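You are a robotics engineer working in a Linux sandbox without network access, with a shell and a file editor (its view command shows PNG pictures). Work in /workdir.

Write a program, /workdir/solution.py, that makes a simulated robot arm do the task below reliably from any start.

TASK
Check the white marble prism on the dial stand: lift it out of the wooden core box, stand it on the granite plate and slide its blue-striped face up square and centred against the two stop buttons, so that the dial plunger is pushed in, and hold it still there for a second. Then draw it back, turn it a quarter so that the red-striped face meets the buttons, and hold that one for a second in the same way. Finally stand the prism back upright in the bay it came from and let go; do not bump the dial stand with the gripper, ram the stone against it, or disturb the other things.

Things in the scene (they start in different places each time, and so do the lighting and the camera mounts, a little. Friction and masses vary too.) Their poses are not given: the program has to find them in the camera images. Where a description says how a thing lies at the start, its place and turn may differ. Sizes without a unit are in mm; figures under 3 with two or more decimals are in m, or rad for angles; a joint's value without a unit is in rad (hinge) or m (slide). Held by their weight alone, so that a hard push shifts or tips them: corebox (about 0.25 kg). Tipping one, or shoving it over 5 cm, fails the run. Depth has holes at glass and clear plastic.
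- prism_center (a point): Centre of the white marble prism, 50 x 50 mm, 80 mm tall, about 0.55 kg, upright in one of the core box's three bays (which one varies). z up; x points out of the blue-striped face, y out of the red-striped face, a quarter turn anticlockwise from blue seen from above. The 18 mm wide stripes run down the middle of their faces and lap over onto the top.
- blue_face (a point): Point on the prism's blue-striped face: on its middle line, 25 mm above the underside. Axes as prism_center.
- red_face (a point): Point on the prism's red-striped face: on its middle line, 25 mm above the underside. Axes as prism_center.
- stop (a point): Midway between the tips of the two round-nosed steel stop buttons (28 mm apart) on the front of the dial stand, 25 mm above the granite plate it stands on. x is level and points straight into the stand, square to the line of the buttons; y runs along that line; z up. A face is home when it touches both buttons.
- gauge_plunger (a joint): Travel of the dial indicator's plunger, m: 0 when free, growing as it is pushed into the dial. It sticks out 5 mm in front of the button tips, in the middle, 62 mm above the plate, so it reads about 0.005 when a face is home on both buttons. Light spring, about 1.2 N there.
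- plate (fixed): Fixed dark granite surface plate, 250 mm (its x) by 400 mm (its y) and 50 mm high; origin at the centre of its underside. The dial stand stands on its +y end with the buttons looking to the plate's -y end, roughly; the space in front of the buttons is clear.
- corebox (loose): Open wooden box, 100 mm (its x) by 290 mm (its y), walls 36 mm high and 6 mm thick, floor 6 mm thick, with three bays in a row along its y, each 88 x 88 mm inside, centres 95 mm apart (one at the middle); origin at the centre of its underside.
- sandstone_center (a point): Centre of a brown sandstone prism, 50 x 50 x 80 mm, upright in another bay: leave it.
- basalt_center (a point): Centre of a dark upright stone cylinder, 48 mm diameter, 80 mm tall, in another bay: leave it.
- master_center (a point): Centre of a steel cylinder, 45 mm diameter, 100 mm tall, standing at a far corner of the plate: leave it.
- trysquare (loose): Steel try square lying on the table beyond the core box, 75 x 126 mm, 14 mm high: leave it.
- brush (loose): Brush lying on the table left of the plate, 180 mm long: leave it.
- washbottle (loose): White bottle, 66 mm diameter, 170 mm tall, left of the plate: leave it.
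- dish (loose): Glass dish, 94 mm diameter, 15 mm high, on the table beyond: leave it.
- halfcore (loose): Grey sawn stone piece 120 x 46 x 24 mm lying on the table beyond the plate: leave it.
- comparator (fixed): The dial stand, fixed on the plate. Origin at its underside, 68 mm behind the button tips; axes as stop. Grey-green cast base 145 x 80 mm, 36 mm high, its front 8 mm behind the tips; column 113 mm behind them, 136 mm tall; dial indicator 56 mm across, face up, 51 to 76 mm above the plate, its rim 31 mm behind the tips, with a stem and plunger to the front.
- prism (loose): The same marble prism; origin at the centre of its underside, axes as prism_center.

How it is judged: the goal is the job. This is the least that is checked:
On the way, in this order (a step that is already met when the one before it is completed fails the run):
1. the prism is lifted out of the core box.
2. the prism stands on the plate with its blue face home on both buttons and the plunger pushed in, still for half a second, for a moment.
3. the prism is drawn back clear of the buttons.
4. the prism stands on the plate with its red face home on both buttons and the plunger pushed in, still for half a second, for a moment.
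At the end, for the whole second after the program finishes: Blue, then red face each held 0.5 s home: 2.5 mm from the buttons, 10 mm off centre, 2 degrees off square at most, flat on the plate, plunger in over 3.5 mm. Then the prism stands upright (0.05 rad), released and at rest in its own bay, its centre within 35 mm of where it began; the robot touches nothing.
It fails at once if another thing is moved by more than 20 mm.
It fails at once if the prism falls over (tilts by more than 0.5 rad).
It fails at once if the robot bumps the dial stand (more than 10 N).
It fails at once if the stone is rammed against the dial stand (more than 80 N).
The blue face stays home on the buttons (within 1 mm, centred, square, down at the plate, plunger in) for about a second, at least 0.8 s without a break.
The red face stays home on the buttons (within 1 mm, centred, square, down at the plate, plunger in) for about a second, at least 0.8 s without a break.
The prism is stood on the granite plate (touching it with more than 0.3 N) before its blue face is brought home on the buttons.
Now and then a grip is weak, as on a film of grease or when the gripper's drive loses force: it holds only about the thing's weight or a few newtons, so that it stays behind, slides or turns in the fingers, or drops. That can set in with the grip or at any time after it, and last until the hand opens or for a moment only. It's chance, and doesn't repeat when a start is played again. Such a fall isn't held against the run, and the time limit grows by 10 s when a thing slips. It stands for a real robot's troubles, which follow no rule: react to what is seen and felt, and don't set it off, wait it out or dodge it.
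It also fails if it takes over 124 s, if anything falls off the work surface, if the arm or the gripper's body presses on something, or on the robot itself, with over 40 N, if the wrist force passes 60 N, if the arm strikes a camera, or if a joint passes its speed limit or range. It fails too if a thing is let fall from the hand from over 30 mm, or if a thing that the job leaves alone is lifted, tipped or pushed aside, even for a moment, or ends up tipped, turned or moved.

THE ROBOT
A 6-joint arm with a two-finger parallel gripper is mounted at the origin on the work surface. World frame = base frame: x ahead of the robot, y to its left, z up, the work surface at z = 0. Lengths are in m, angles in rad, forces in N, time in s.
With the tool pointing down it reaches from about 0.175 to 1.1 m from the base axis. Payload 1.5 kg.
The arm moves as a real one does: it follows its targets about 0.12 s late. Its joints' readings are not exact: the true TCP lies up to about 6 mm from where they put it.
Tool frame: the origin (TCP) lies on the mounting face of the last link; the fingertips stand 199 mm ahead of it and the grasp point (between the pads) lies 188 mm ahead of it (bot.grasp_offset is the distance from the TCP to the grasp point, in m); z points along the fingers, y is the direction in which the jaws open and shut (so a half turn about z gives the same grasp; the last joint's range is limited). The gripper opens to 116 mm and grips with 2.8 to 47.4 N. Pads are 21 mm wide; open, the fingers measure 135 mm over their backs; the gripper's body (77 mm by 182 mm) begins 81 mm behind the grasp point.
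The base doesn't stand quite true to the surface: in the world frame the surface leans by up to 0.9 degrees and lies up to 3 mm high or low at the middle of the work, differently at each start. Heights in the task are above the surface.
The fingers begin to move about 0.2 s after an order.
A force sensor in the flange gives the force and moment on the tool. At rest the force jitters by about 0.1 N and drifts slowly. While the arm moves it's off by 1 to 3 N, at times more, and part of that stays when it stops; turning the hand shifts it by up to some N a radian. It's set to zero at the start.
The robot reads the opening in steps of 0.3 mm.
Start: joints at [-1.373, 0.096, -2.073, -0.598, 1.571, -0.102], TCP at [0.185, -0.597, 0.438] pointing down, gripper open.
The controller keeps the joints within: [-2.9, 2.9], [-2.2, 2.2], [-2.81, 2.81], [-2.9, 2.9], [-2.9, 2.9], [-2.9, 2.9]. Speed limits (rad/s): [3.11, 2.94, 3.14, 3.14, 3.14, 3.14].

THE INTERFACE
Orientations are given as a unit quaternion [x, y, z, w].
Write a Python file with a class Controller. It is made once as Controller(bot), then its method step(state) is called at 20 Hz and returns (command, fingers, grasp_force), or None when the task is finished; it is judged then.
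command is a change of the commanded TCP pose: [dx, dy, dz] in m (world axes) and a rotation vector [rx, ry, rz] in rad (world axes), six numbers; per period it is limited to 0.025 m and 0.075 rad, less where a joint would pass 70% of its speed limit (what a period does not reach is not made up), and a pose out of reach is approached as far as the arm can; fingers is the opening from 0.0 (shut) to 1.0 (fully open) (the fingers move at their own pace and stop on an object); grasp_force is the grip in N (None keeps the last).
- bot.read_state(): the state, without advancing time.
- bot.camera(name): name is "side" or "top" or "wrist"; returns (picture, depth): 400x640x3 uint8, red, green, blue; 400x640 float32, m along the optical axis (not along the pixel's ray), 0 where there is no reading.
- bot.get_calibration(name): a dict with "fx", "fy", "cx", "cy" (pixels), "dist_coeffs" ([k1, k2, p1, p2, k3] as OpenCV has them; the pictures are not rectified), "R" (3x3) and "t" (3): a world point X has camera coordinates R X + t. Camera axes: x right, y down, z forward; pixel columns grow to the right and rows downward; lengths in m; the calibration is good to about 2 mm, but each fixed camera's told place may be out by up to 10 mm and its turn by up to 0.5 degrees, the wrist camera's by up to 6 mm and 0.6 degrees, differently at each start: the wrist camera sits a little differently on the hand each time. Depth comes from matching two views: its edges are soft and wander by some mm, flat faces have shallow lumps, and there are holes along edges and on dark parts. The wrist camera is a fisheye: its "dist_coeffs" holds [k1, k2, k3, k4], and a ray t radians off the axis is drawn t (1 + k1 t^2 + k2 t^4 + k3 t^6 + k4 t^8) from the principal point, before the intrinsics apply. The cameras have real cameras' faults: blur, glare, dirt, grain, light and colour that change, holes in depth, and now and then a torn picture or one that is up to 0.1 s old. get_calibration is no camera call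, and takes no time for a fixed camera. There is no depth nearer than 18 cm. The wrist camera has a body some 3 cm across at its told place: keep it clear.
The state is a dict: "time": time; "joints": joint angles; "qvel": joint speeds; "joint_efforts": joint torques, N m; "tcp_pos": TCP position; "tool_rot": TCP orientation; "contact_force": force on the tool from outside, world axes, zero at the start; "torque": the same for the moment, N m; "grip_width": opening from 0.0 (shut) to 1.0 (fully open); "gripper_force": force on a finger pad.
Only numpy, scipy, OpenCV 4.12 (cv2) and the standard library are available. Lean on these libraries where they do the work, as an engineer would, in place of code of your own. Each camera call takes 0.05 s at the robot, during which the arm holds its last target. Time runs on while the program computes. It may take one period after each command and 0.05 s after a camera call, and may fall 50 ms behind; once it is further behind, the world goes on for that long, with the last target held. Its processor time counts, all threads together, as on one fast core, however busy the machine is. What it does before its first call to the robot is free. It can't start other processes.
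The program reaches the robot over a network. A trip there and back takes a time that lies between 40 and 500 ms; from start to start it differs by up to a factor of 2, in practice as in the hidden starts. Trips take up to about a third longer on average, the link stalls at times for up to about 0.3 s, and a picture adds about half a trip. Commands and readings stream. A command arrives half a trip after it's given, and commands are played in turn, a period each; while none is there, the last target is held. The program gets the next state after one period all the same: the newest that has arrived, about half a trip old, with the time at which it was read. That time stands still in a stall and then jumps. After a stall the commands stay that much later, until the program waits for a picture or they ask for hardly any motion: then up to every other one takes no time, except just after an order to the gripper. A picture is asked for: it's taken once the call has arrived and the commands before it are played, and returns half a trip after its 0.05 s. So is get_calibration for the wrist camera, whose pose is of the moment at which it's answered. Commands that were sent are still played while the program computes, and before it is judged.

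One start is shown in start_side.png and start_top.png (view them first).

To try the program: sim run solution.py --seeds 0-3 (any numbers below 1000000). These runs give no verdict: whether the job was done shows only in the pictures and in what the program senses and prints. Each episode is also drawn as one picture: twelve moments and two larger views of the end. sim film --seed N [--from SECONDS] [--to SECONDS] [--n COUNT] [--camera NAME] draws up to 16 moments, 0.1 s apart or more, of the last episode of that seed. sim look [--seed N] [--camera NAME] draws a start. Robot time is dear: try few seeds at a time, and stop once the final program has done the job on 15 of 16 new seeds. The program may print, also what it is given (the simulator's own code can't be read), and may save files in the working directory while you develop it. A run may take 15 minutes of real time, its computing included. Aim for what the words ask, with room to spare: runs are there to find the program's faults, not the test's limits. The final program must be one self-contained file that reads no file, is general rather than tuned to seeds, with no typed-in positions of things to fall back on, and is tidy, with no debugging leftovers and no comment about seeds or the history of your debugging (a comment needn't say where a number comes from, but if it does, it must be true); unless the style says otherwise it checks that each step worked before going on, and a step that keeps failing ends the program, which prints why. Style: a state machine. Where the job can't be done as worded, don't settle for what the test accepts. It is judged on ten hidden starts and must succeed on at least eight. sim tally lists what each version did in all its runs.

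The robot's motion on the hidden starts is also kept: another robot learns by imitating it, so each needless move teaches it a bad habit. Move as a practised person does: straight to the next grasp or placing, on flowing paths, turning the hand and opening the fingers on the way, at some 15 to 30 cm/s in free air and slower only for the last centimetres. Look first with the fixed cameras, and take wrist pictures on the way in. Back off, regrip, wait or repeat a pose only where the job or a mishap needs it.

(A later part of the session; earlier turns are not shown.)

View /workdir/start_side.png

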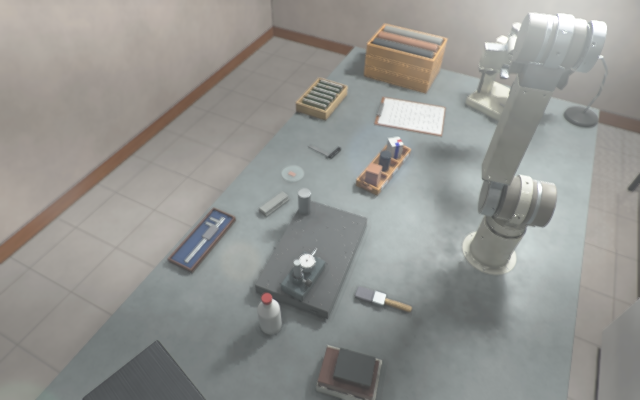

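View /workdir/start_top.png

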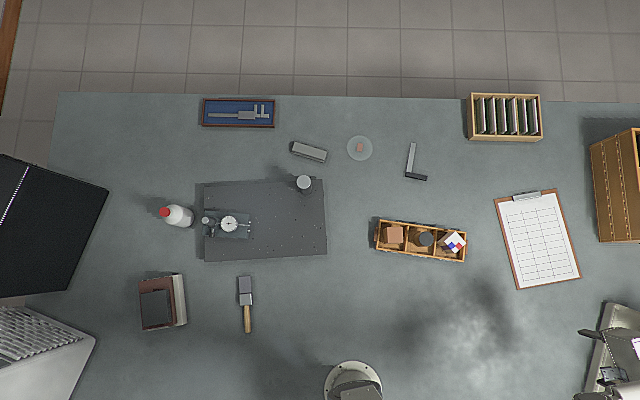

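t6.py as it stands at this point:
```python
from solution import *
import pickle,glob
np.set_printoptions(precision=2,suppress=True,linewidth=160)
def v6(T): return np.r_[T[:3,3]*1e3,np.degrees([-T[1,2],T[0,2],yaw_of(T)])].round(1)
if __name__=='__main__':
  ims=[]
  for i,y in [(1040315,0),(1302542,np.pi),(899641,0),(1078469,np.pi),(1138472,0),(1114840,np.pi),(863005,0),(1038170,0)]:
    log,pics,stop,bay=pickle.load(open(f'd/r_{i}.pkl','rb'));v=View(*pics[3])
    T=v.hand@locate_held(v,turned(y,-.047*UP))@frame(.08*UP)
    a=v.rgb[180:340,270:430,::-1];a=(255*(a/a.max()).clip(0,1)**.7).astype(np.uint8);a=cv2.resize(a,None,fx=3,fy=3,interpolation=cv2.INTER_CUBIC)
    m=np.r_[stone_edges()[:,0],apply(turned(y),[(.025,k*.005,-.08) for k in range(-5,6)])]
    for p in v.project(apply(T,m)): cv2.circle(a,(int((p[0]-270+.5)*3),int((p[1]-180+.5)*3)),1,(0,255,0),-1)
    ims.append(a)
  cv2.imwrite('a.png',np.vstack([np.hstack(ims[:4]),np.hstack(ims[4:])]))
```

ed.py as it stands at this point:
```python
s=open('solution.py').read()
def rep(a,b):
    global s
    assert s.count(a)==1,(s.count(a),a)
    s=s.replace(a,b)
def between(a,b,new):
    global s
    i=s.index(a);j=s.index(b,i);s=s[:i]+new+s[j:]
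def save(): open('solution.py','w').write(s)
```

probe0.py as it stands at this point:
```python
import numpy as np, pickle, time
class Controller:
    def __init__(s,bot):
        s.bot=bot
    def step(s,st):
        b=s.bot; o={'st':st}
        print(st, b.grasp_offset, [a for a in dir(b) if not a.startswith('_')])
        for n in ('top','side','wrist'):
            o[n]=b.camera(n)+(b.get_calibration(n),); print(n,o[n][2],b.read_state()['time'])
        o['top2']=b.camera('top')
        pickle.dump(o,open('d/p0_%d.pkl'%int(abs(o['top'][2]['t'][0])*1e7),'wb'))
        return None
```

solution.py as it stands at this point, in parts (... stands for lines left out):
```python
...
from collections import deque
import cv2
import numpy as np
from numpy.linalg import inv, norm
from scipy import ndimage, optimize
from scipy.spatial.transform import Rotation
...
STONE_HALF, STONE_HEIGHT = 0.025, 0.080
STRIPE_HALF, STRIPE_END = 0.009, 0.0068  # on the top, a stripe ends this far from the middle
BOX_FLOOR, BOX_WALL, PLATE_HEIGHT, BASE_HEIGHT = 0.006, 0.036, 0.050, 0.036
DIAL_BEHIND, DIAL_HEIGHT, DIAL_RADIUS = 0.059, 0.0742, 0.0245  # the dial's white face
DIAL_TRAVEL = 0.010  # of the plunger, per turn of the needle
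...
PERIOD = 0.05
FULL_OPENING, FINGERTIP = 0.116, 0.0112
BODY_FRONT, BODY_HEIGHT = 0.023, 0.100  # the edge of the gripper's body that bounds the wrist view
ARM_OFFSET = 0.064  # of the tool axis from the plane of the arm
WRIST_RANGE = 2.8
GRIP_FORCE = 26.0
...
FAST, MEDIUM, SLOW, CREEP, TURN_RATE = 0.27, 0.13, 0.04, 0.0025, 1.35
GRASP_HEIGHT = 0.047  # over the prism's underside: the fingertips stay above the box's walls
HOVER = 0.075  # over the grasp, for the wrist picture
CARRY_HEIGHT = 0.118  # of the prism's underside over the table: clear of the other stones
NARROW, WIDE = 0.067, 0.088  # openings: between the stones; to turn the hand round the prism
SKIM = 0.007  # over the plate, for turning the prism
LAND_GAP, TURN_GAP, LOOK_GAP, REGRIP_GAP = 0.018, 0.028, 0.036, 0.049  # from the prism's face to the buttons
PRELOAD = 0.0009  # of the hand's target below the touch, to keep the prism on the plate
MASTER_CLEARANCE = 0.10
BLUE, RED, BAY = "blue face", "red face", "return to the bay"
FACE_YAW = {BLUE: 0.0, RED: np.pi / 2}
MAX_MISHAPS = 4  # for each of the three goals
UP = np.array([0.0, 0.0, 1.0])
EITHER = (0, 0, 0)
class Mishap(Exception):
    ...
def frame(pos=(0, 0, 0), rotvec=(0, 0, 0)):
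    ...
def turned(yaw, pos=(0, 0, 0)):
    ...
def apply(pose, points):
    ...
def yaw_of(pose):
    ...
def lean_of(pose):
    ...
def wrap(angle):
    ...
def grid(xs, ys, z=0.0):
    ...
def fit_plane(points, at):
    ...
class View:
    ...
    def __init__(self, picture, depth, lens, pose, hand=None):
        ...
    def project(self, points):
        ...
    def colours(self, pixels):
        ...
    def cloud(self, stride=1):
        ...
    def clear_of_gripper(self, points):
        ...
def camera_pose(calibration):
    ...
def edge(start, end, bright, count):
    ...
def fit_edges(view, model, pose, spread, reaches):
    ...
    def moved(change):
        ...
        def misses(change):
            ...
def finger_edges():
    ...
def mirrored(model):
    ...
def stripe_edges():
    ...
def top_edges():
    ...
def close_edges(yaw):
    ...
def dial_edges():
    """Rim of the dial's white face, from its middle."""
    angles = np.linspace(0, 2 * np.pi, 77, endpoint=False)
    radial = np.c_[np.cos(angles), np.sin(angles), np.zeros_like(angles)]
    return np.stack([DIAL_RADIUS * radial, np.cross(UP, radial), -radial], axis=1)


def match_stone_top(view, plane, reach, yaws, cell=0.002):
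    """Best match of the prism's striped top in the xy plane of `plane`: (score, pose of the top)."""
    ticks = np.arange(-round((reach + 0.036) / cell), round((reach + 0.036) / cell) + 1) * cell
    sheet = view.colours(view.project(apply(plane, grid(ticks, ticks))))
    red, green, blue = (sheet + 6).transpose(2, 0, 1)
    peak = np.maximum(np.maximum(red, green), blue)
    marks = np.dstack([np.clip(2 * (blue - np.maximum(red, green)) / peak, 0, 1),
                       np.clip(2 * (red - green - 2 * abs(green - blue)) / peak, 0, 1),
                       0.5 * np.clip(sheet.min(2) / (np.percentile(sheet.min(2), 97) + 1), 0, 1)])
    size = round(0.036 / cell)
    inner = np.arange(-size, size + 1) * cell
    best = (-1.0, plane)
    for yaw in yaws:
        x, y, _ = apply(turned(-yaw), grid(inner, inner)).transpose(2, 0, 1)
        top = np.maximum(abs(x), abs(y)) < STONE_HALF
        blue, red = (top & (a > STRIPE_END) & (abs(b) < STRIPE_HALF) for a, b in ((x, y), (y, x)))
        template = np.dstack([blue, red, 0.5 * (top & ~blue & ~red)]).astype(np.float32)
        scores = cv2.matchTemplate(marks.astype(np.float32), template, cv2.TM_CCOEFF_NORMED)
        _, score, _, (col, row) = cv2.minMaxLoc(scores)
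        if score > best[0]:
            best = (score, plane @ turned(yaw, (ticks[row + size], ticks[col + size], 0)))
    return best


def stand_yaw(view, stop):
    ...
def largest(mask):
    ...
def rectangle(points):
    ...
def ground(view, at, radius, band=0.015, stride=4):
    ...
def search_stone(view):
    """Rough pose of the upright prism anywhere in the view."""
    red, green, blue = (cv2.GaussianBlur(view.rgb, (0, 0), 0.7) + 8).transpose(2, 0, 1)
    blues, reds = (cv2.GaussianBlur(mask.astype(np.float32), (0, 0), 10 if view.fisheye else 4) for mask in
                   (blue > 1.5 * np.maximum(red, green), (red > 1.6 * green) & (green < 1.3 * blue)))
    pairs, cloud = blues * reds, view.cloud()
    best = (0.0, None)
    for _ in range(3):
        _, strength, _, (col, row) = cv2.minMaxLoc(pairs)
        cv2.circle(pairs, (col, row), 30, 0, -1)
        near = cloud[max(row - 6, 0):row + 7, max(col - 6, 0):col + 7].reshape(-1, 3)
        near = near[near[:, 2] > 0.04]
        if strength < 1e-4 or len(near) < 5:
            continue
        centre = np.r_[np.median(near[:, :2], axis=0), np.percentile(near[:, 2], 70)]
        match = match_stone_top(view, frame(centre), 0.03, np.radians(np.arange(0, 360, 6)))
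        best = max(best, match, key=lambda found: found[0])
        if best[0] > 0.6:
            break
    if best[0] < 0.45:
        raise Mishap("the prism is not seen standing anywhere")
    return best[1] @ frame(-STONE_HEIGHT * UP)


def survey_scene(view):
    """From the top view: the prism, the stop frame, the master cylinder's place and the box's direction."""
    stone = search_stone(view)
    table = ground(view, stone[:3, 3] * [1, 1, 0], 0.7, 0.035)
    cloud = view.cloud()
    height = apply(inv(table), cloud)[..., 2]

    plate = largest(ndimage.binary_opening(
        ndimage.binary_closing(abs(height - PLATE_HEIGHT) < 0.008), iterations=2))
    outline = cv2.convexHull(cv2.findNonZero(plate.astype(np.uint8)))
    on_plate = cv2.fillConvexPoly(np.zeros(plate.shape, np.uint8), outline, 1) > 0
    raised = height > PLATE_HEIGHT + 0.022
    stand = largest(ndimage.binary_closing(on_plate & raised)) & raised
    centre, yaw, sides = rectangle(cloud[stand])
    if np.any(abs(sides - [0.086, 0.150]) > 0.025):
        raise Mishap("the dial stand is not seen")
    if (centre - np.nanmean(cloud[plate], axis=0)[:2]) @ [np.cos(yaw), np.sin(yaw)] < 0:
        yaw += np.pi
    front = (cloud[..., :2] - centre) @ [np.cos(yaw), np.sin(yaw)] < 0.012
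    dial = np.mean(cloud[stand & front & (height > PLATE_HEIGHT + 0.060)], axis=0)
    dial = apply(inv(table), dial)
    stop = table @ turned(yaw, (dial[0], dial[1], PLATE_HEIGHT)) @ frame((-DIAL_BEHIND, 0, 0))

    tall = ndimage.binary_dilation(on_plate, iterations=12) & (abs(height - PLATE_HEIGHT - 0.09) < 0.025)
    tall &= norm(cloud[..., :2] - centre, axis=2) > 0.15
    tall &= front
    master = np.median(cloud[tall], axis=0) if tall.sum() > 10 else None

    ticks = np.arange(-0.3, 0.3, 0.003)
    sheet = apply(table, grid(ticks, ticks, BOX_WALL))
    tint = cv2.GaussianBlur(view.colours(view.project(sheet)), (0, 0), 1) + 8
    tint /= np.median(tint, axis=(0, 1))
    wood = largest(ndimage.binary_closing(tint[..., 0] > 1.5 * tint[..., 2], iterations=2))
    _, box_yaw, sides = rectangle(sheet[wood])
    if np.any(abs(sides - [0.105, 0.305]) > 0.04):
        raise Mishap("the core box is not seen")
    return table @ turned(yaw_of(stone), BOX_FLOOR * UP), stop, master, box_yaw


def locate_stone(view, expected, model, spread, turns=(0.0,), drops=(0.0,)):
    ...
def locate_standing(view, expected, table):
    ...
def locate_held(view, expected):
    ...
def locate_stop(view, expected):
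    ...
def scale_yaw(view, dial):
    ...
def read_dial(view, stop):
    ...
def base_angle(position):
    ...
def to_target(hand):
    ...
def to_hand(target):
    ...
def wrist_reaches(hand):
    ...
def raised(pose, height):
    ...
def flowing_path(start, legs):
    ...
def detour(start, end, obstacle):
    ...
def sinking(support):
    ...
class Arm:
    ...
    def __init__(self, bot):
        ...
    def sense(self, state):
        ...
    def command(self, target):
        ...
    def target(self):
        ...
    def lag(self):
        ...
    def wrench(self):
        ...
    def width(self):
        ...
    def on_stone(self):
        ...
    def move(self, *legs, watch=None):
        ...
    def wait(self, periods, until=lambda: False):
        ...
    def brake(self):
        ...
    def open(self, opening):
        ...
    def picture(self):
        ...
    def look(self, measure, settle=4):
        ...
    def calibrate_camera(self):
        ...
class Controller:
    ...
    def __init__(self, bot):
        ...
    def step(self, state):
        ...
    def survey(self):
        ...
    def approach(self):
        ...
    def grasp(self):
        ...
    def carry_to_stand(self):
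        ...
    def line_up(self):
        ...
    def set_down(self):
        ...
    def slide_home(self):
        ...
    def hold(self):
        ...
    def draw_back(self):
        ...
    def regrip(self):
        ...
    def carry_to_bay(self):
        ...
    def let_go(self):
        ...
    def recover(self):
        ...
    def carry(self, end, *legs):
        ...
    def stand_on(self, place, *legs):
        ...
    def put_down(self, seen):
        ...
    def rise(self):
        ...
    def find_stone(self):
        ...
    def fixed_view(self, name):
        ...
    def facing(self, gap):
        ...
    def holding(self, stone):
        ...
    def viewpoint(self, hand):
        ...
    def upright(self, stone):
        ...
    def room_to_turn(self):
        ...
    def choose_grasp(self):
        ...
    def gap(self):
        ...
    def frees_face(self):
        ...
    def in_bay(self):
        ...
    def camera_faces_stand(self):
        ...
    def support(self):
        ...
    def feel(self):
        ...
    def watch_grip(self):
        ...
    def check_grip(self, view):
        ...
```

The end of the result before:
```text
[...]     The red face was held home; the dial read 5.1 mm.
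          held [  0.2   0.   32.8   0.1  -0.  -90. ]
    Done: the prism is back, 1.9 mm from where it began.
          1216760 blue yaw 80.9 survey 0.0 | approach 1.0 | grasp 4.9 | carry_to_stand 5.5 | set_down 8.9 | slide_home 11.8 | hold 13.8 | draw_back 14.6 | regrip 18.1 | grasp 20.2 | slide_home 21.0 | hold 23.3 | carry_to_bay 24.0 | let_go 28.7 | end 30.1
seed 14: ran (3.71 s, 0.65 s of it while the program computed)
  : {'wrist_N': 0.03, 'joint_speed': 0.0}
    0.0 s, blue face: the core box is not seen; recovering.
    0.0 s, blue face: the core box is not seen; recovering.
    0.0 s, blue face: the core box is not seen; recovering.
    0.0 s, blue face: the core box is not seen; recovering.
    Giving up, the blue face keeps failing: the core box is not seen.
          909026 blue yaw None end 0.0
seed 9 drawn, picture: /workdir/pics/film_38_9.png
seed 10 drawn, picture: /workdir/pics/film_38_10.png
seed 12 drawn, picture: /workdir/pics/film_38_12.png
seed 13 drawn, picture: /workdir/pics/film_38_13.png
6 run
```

```bash
cd /workdir; cat > t9.py <<'E'
from t6 import *
rows=[]
for i in (1244120,909026):
    v=View(*pickle.load(open(f'd/r_{i}.pkl','rb'))[1][0]);stone=search_stone(v);print(v6(stone))
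    table = ground(v, stone[:3, 3] * [1, 1, 0], 0.7, 0.035)
    ticks = np.arange(-0.3, 0.3, 0.003);sheet = apply(table, grid(ticks, ticks, BOX_WALL))
    c=v.colours(v.project(sheet));tint = cv2.GaussianBlur(c, (0, 0), 1) + 8
    tint /= np.median(tint, axis=(0, 1));r=tint[...,0]/tint[...,2]
    z=lambda a:cv2.resize(a.astype(np.uint8),(400,400))
    rows.append(np.hstack([v.rgb[...,::-1],z(c[...,::-1]),z(np.dstack([(r>1.5)*255,(r>1.5)*255,(r>1.25)*255]))]))
cv2.imwrite('a.png',np.vstack(rows))
E
python3 t9.py
```

View /workdir/a.png

```text
[ 487.2 -220.6    3.7   -0.     0.   162. ]
[ 576.7 -277.2    6.9   -0.     0.   126. ]
[ WARN:0@0.657] global loadsave.cpp:1063 imwrite_ Unsupported depth image for selected encoder is fallbacked to CV_8U.
```

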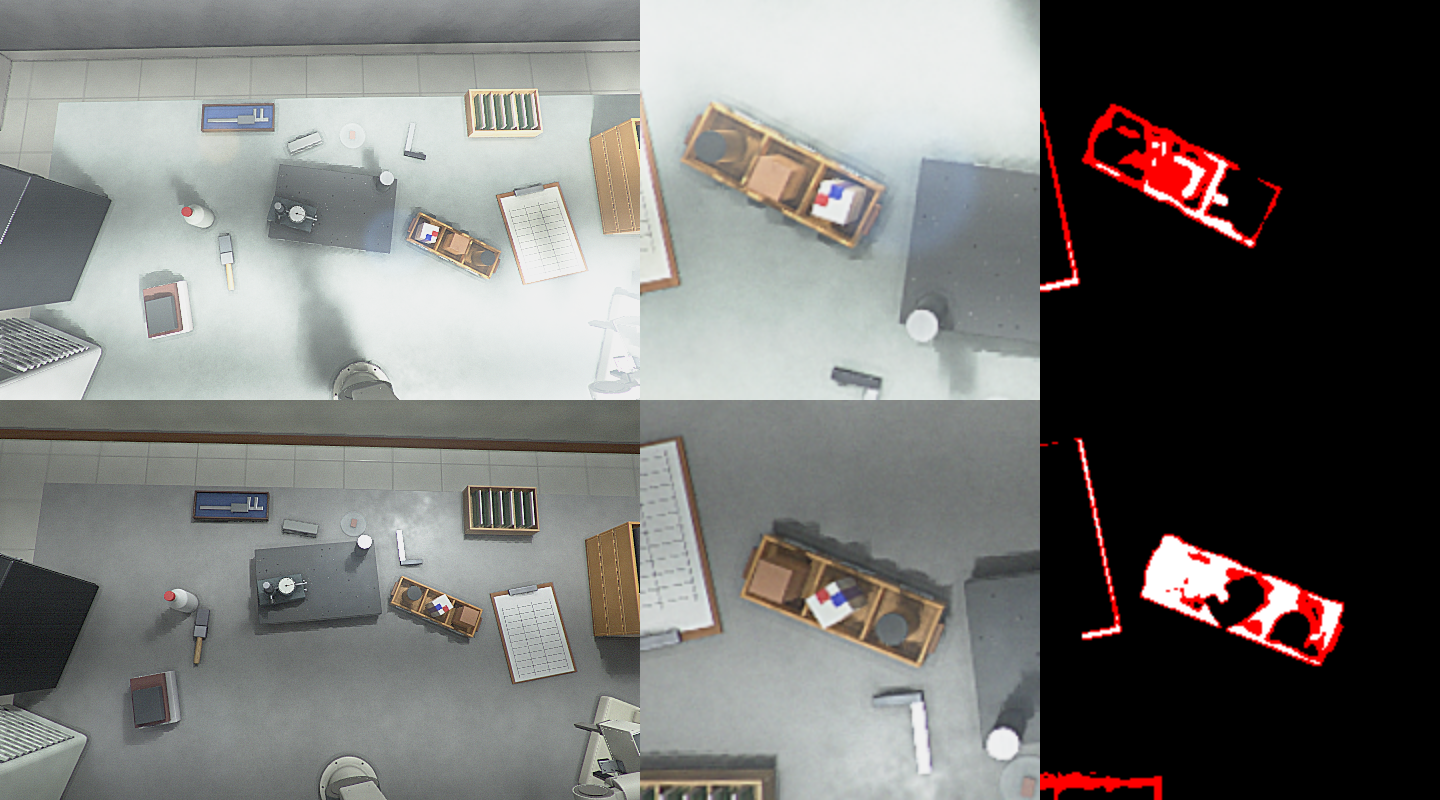

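```bash
cd /workdir; python3 - <<'E'
from ed import *
between("    ticks = np.arange(-0.3, 0.3, 0.003)","    return table @ turned(yaw_of(stone)",'''    # The box runs along the row of the three stones' tops.
    tops = cloud[~on_plate & (abs(height - BOX_FLOOR - STONE_HEIGHT) < 0.012)][:, :2] - stone[:2, 3]
    tops = tops[norm(tops, axis=1) < 0.23]
    angles = np.radians(np.arange(0, 180, 3))
    on_line = abs(tops @ [-np.sin(angles), np.cos(angles)]) < 0.04
    row = tops[on_line[:, on_line.sum(0).argmax()]]
    if np.sum(norm(row, axis=1) > 0.06) < 30:
        raise Mishap("the stones in the core box are not seen")
    box_yaw = np.arctan2(*cv2.fitLine(row.astype(np.float32), cv2.DIST_L2, 0, 0.01, 0.01)[1::-1, 0])
''')
between("    red, green, blue = (sheet + 6)","    size = round(0.036",'''    white = sheet.min(2) - np.percentile(sheet.min(2), 3)
    marks = np.dstack([*stripe_tints(sheet), 0.5 * np.clip(white / (np.percentile(white, 97) + 1), 0, 1)])
''')
rep("def match_stone_top(",'''def stripe_tints(rgb):
    """How blue and how red (not orange, as the wood is) each pixel is, from 0 to 1."""
    red, green, blue = rgb.transpose(2, 0, 1)
    tints = (blue - np.maximum(red, green), red - green - 2 * np.maximum(green - blue, 0.5 * (blue - green)))
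    return [np.clip(2.5 * tint / (rgb.max(2) + 8) - 0.2, 0, 1) for tint in tints]


def match_stone_top(''')
between("    red, green, blue = (cv2.GaussianBlur(view.rgb","    pairs, cloud",'''    blues, reds = (cv2.GaussianBlur(tint ** 2, (0, 0), 10 if view.fisheye else 4)
                   for tint in stripe_tints(cv2.GaussianBlur(view.rgb, (0, 0), 0.7)))
''')
rep("strength < 1e-4 or","strength < 1e-6 or")
save()
E
cat > probe3.py <<'E'
import pickle
class Controller:
    def __init__(s,bot): s.bot=bot
    def step(s,st):
        b=s.bot; o={'st':st}
        for n in ('top','wrist'): o[n]=b.camera(n)+(b.get_calibration(n),)
        pickle.dump(o,open('d/p0_%d.pkl'%int(abs(o['top'][2]['t'][0])*1e7),'wb'))
E
sim run probe3.py --seeds 100-119 | tail -1
cat > t10.py <<'E'
from t6 import *
import solution,time
def hand(st): return frame(st['tcp_pos'],Rotation.from_quat(st['tool_rot']).as_rotvec())@frame((0,0,.1878),(np.pi,0,0))
ms=solution.match_stone_top;sc=[]
def f(*a):
    r=ms(*a);sc.append(round(r[0],2));return r
solution.match_stone_top=f
ims=[]
for fn in sorted(glob.glob('d/p0_*.pkl'))+sorted(glob.glob('d/r_*.pkl')):
    o=pickle.load(open(fn,'rb'));sc.clear()
    if 'p0' in fn:
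        v=View(*o['top'],camera_pose(o['top'][2]));w=View(*o['wrist'],camera_pose(o['wrist'][2]),hand(o['st']))
    else:
        if glob.glob(fn.replace('r_','p0_')): continue
        v=View(*o[1][0]);w=View(*o[1][1])
    try: stone,stop,m,by=survey_scene(v)
    except Mishap as e: print(fn,e,sc);continue
    T,q=fit_edges(w,finger_edges(),w.hand,[.004]*3+[.005]*3,(14,6,3)) if w.fisheye else (None,0)
    print(fn[2:],sc,v6(stone)[[0,1,5]],v6(stop)[[0,1,5]],None if m is None else (apply(inv(stop),m)*1e3).round(),round(np.degrees(by)%180),'%.2f'%q,v6(inv(w.hand)@T) if q else '')
    a=v.rgb[...,::-1].astype(np.uint8).copy();L=lambda P,c:cv2.polylines(a,[(v.project(np.array(P))*16).astype(np.int32)],False,c,1,cv2.LINE_AA,4)
    L(apply(stop,[(-.06,0,.074),(.059,0,.074)]),(0,255,0));L(apply(stone,[(0,0,.08),(.07,0,.08)]),(255,255,0));L(apply(turned(by,stone[:3,3]),[(-.1,.07,.03),(.1,.07,.03)]),(255,0,255))
    ims.append(a[140:310,180:500])
ims+=[0*ims[0]]*(-len(ims)%5)
cv2.imwrite('a.png',np.vstack([np.hstack(ims[i:i+5]) for i in range(0,len(ims),5)]))
E
python3 t10.py
```

View /workdir/a.png

```text
20 run
p0_1031639.pkl [0.89] [ 588.1 -238.3  138. ] [475.7 199.5 105.1] [-203.  -45.   96.] 108 0.86 [-1.7 -2.1  1.8  0.2 -0.4  0.3]
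p0_1040315.pkl [0.83] [ 406.6 -266.2   78. ] [659.5 121.1  84.6] [-195.  -89.   93.] 101 1.00 [-3.4 -2.6  2.9  0.4 -0.1  0.2]
p0_1075006.pkl [0.87] [ 597.  -284.2  150. ] [486.8 239.5  80.6] [-181. -141.   95.] 97 1.00 [ 0.8 -4.3  2.3  0.  -0.2  0.3]
p0_1078469.pkl [0.88] [ 479.4 -198.6  114. ] [539.1 217.9  85.2] [-179. -162.   96.] 90 1.00 [-0.  -1.1  3.7  0.2 -0.   0.1]
p0_1114840.pkl [0.89] [ 483.1 -165.7 -150. ] [462.2 304.4  78.8] [-155. -160.   96.] 107 1.00 [ 4.  -2.5 -1.4 -0.  -0.1 -0.2]
p0_1116450.pkl [0.88] [ 511.  -326.8  132. ] [652.2 219.7  89.5] [-200.  -93.   92.] 116 1.00 [ 2.3 -0.3 -3.9 -0.1 -0.1  0.1]
p0_1138472.pkl [0.85] [ 522.3 -400.2   84. ] [610.9 117.4  73.9] [-164. -147.   95.] 113 1.00 [ 1.1 -1.  -3.1  0.1 -0.1  0.4]
p0_1157325.pkl [0.9] [ 455.2 -235.8   90. ] [571.  338.8  91.2] [-209. -131.   92.] 75 0.93 [-2.8 -1.5  3.  -0.  -0.   0.2]
p0_1210517.pkl [0.88] [ 626.9 -252.1  150. ] [600.5 304.5  93.5] [-176. -139.   92.] 101 1.00 [ 2.7 -0.5 -5.1  0.1 -0.5 -0.1]
p0_1216383.pkl [0.84] [ 416.  -286.9  132. ] [652.8  99.   95.6] [-179. -100.   95.] 84 1.00 [-2.8 -3.7  1.  -0.1 -0.  -0.2]
p0_1259873.pkl [0.82] [ 489. -377.  108.] [586.4 151.2  95.2] [-205.  -94.   96.] 85 0.82 [-6.2 -0.4  3.3 -0.8 -0.7 -1.7]
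p0_1280135.pkl [0.81] [ 415.5 -354.9  102. ] [611.9 124.4  83. ] [-177. -112.   92.] 97 1.00 [ 0.2 -1.4  3.1  0.3 -0.2 -0.1]
p0_1283298.pkl [0.88] [ 543.6 -197.1  102. ] [621.5 147.2  90.6] [-183. -109.   96.] 93 1.00 [ 1.2 -6.1  2.2  0.1 -0.2  0.5]
p0_1302542.pkl [0.81] [ 587.7 -113.1  150. ] [594.3 346.4  94.6] [-197. -133.   93.] 77 1.00 [-2.7  3.   2.   0.2  0.   0.1]
p0_1309427.pkl [0.86] [ 442.6 -200.1  114. ] [466.2 191.1  86.4] [-180. -118.   94.] 120 0.99 [ 2.2 -1.2 -4.1 -0.2 -0.2 -0. ]
p0_1322985.pkl [0.83] [ 467.5 -385.4   66. ] [527.  186.5  97.7] [-191. -111.   97.] 56 1.00 [ 4.9  2.2  0.3 -0.  -0.4 -0.4]
p0_1345226.pkl [0.85] [ 563.4 -205.1   60. ] [600.  126.3  92.2] [-196. -108.   93.] 96 1.00 [ 5.  -1.7  1.8 -0.4 -0.2 -0.2]
p0_1381264.pkl [0.83] [ 667.9 -174.    54. ] [557.3 154.7  74.3] [-142. -146.   99.] 83 1.00 [-6.4 -2.4  3.8 -0.2  0.1 -0.3]
p0_1497419.pkl [0.9] [443.6 -46.9 126. ] [669.3 131.   92.3] [-180.  -84.   96.] 89 1.00 [ 0.3  1.1 -0.7 -0.2  0.1 -0.3]
p0_663308.pkl [0.86] [ 575.  -158.3   78. ] [579.1 294.   89.5] [-175. -103.   94.] 86 1.00 [ 1.4 -6.6  1.9 -0.3 -0.3 -0.4]
p0_863530.pkl [0.84] [ 439.1 -309.3  150. ] [562.3 315.5 104.9] [-184.  -69.   95.] 96 1.00 [ 0.1 -2.3 -1.2  0.3 -0.3  0.3]
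p0_899641.pkl [0.74] [ 503.6 -375.2   78. ] [502.  153.8  71.8] [-164. -155.   91.] 92 1.00 [-4.7 -2.   0.4 -0.3 -0.1 -0.2]
p0_923078.pkl [0.86] [ 510.4 -167.1  126. ] [512.3 268.7  93.6] [-212.  -42.   94.] 94 1.00 [-4.  -0.5  1.6 -0.2 -0.2 -0.3]
p0_936818.pkl [0.85] [ 469.  -243.8  114. ] [498.5 149.1  91.5] [-197. -123.   96.] 59 0.98 [-1.9 -1.  -2.1  0.1 -0.3  0.1]
p0_960313.pkl [0.88] [ 469.4 -195.1  120. ] [520.8 204.4  85.6] [-193. -120.   97.] 86 1.00 [-3.1  0.4  2.7 -0.2 -0.2 -0. ]
p0_961236.pkl [0.89] [ 568.2 -366.9  114. ] [506.8 178.7  96.5] [-189.  -86.   97.] 92 1.00 [-4.3 -0.3 -2.3 -0.1 -0.1 -0.3]
r_1020689.pkl [0.79] [ 572.5 -358.3   60. ] [457.7 189.6  80.9] [-164. -144.   94.] 90 0.64 [ 0.  -0.2  4.5 -0.3 -0.3 -1. ]
r_1038170.pkl [0.87] [ 423.4 -299.4 -114. ] [566.1 152.4  92.6] [-211.  -91.   92.] 68 0.96 [-0.5  0.5  3.   0.1  0.1  0.3]
r_1216760.pkl [0.78] [ 480.5 -378.9   78. ] [483.6 278.   79. ] [-172. -172.   94.] 92 1.00 [-0.3 -4.2  4.  -0.2 -0.4 -0.2]
r_1244120.pkl [0.87] [ 487.2 -220.6  162. ] [530.2 139.4  77.4] [-190. -156.   92.] 64 0.00 
r_1248733.pkl [0.84] [ 456.7 -329.1 -102. ] [654.5 163.5 106.8] [-216.  -39.   95.] 106 1.00 [-0.1 -3.5  2.8 -0.1 -0.4 -0. ]
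r_731775.pkl [0.9] [ 494.5 -295.7  108. ] [588.7 185.1  96.9] [-194.  -84.   95.] 96 1.00 [-1.9  0.9  2.7 -0.2 -0.1 -0.4]
r_812222.pkl [0.88] [ 453.3 -206.1   78. ] [563.9 256.9  91.5] [-178.  -78.   94.] 121 1.00 [-3.6  3.  -1.7  0.2 -0.1  0.2]
r_863005.pkl [0.84] [ 543.  -143.4  -48. ] [536.3 227.   88. ] [-199.  -93.   97.] 123 1.00 [-0.6 -2.8  5.6  0.1 -0.1  0.1]
r_909026.pkl [0.9] [ 576.6 -277.1  126. ] [630.1 160.3 104.5] [-191.  -71.   84.] 68 0.00
```

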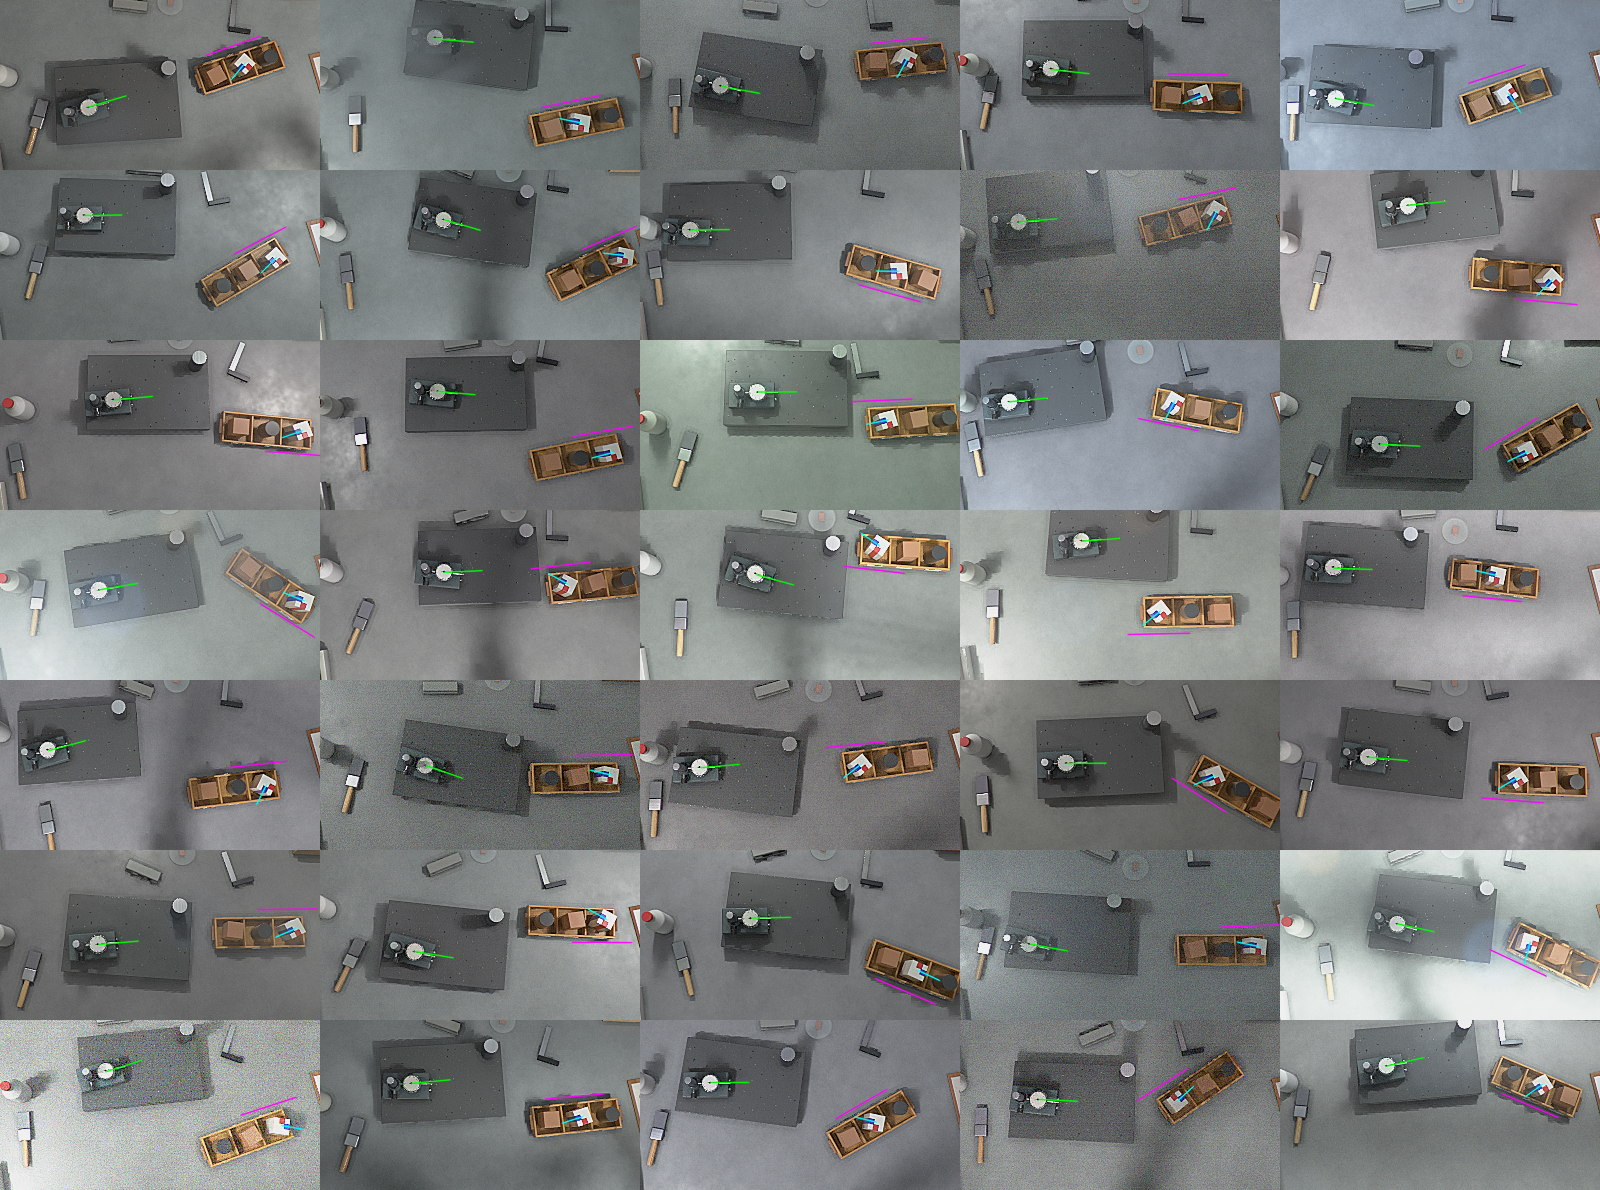

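```bash
cd /workdir; cat > t11.py <<'E'
from t6 import *
def hand(st): return frame(st['tcp_pos'],Rotation.from_quat(st['tool_rot']).as_rotvec())@frame((0,0,.1878),(np.pi,0,0))
rows=[]
for n in ('p0_1031639','p0_1259873','p0_1157325','r_1020689'):
    o=pickle.load(open(f'd/{n}.pkl','rb'))
    v=View(*o['wrist'],camera_pose(o['wrist'][2]),hand(o['st'])) if 'p0' in n else View(*o[1][1])
    T,q=fit_edges(v,finger_edges(),v.hand,[.004]*3+[.005]*3,(14,6,3))
    a=v.rgb[205:315,160:540,::-1];print(np.percentile(a,98));a=(255*(a/np.percentile(a,98)).clip(0,1)**.6).astype(np.uint8)
    a=cv2.resize(a,None,fx=4,fy=4,interpolation=cv2.INTER_CUBIC)
    for p in v.project(apply(T,np.array(finger_edges())[:,0])):
        cv2.circle(a,(int((p[0]-160+.5)*4),int((p[1]-205+.5)*4)),2,(0,0,255),-1)
    rows.append(np.hstack([a[:,:480],a[:,-480:]]))
cv2.imwrite('a.png',np.vstack([np.hstack(rows[i:i+2]) for i in (0,2)]))
E
python3 t11.py
```

View /workdir/a.png

```text
130.0
89.0
90.0
59.0
```

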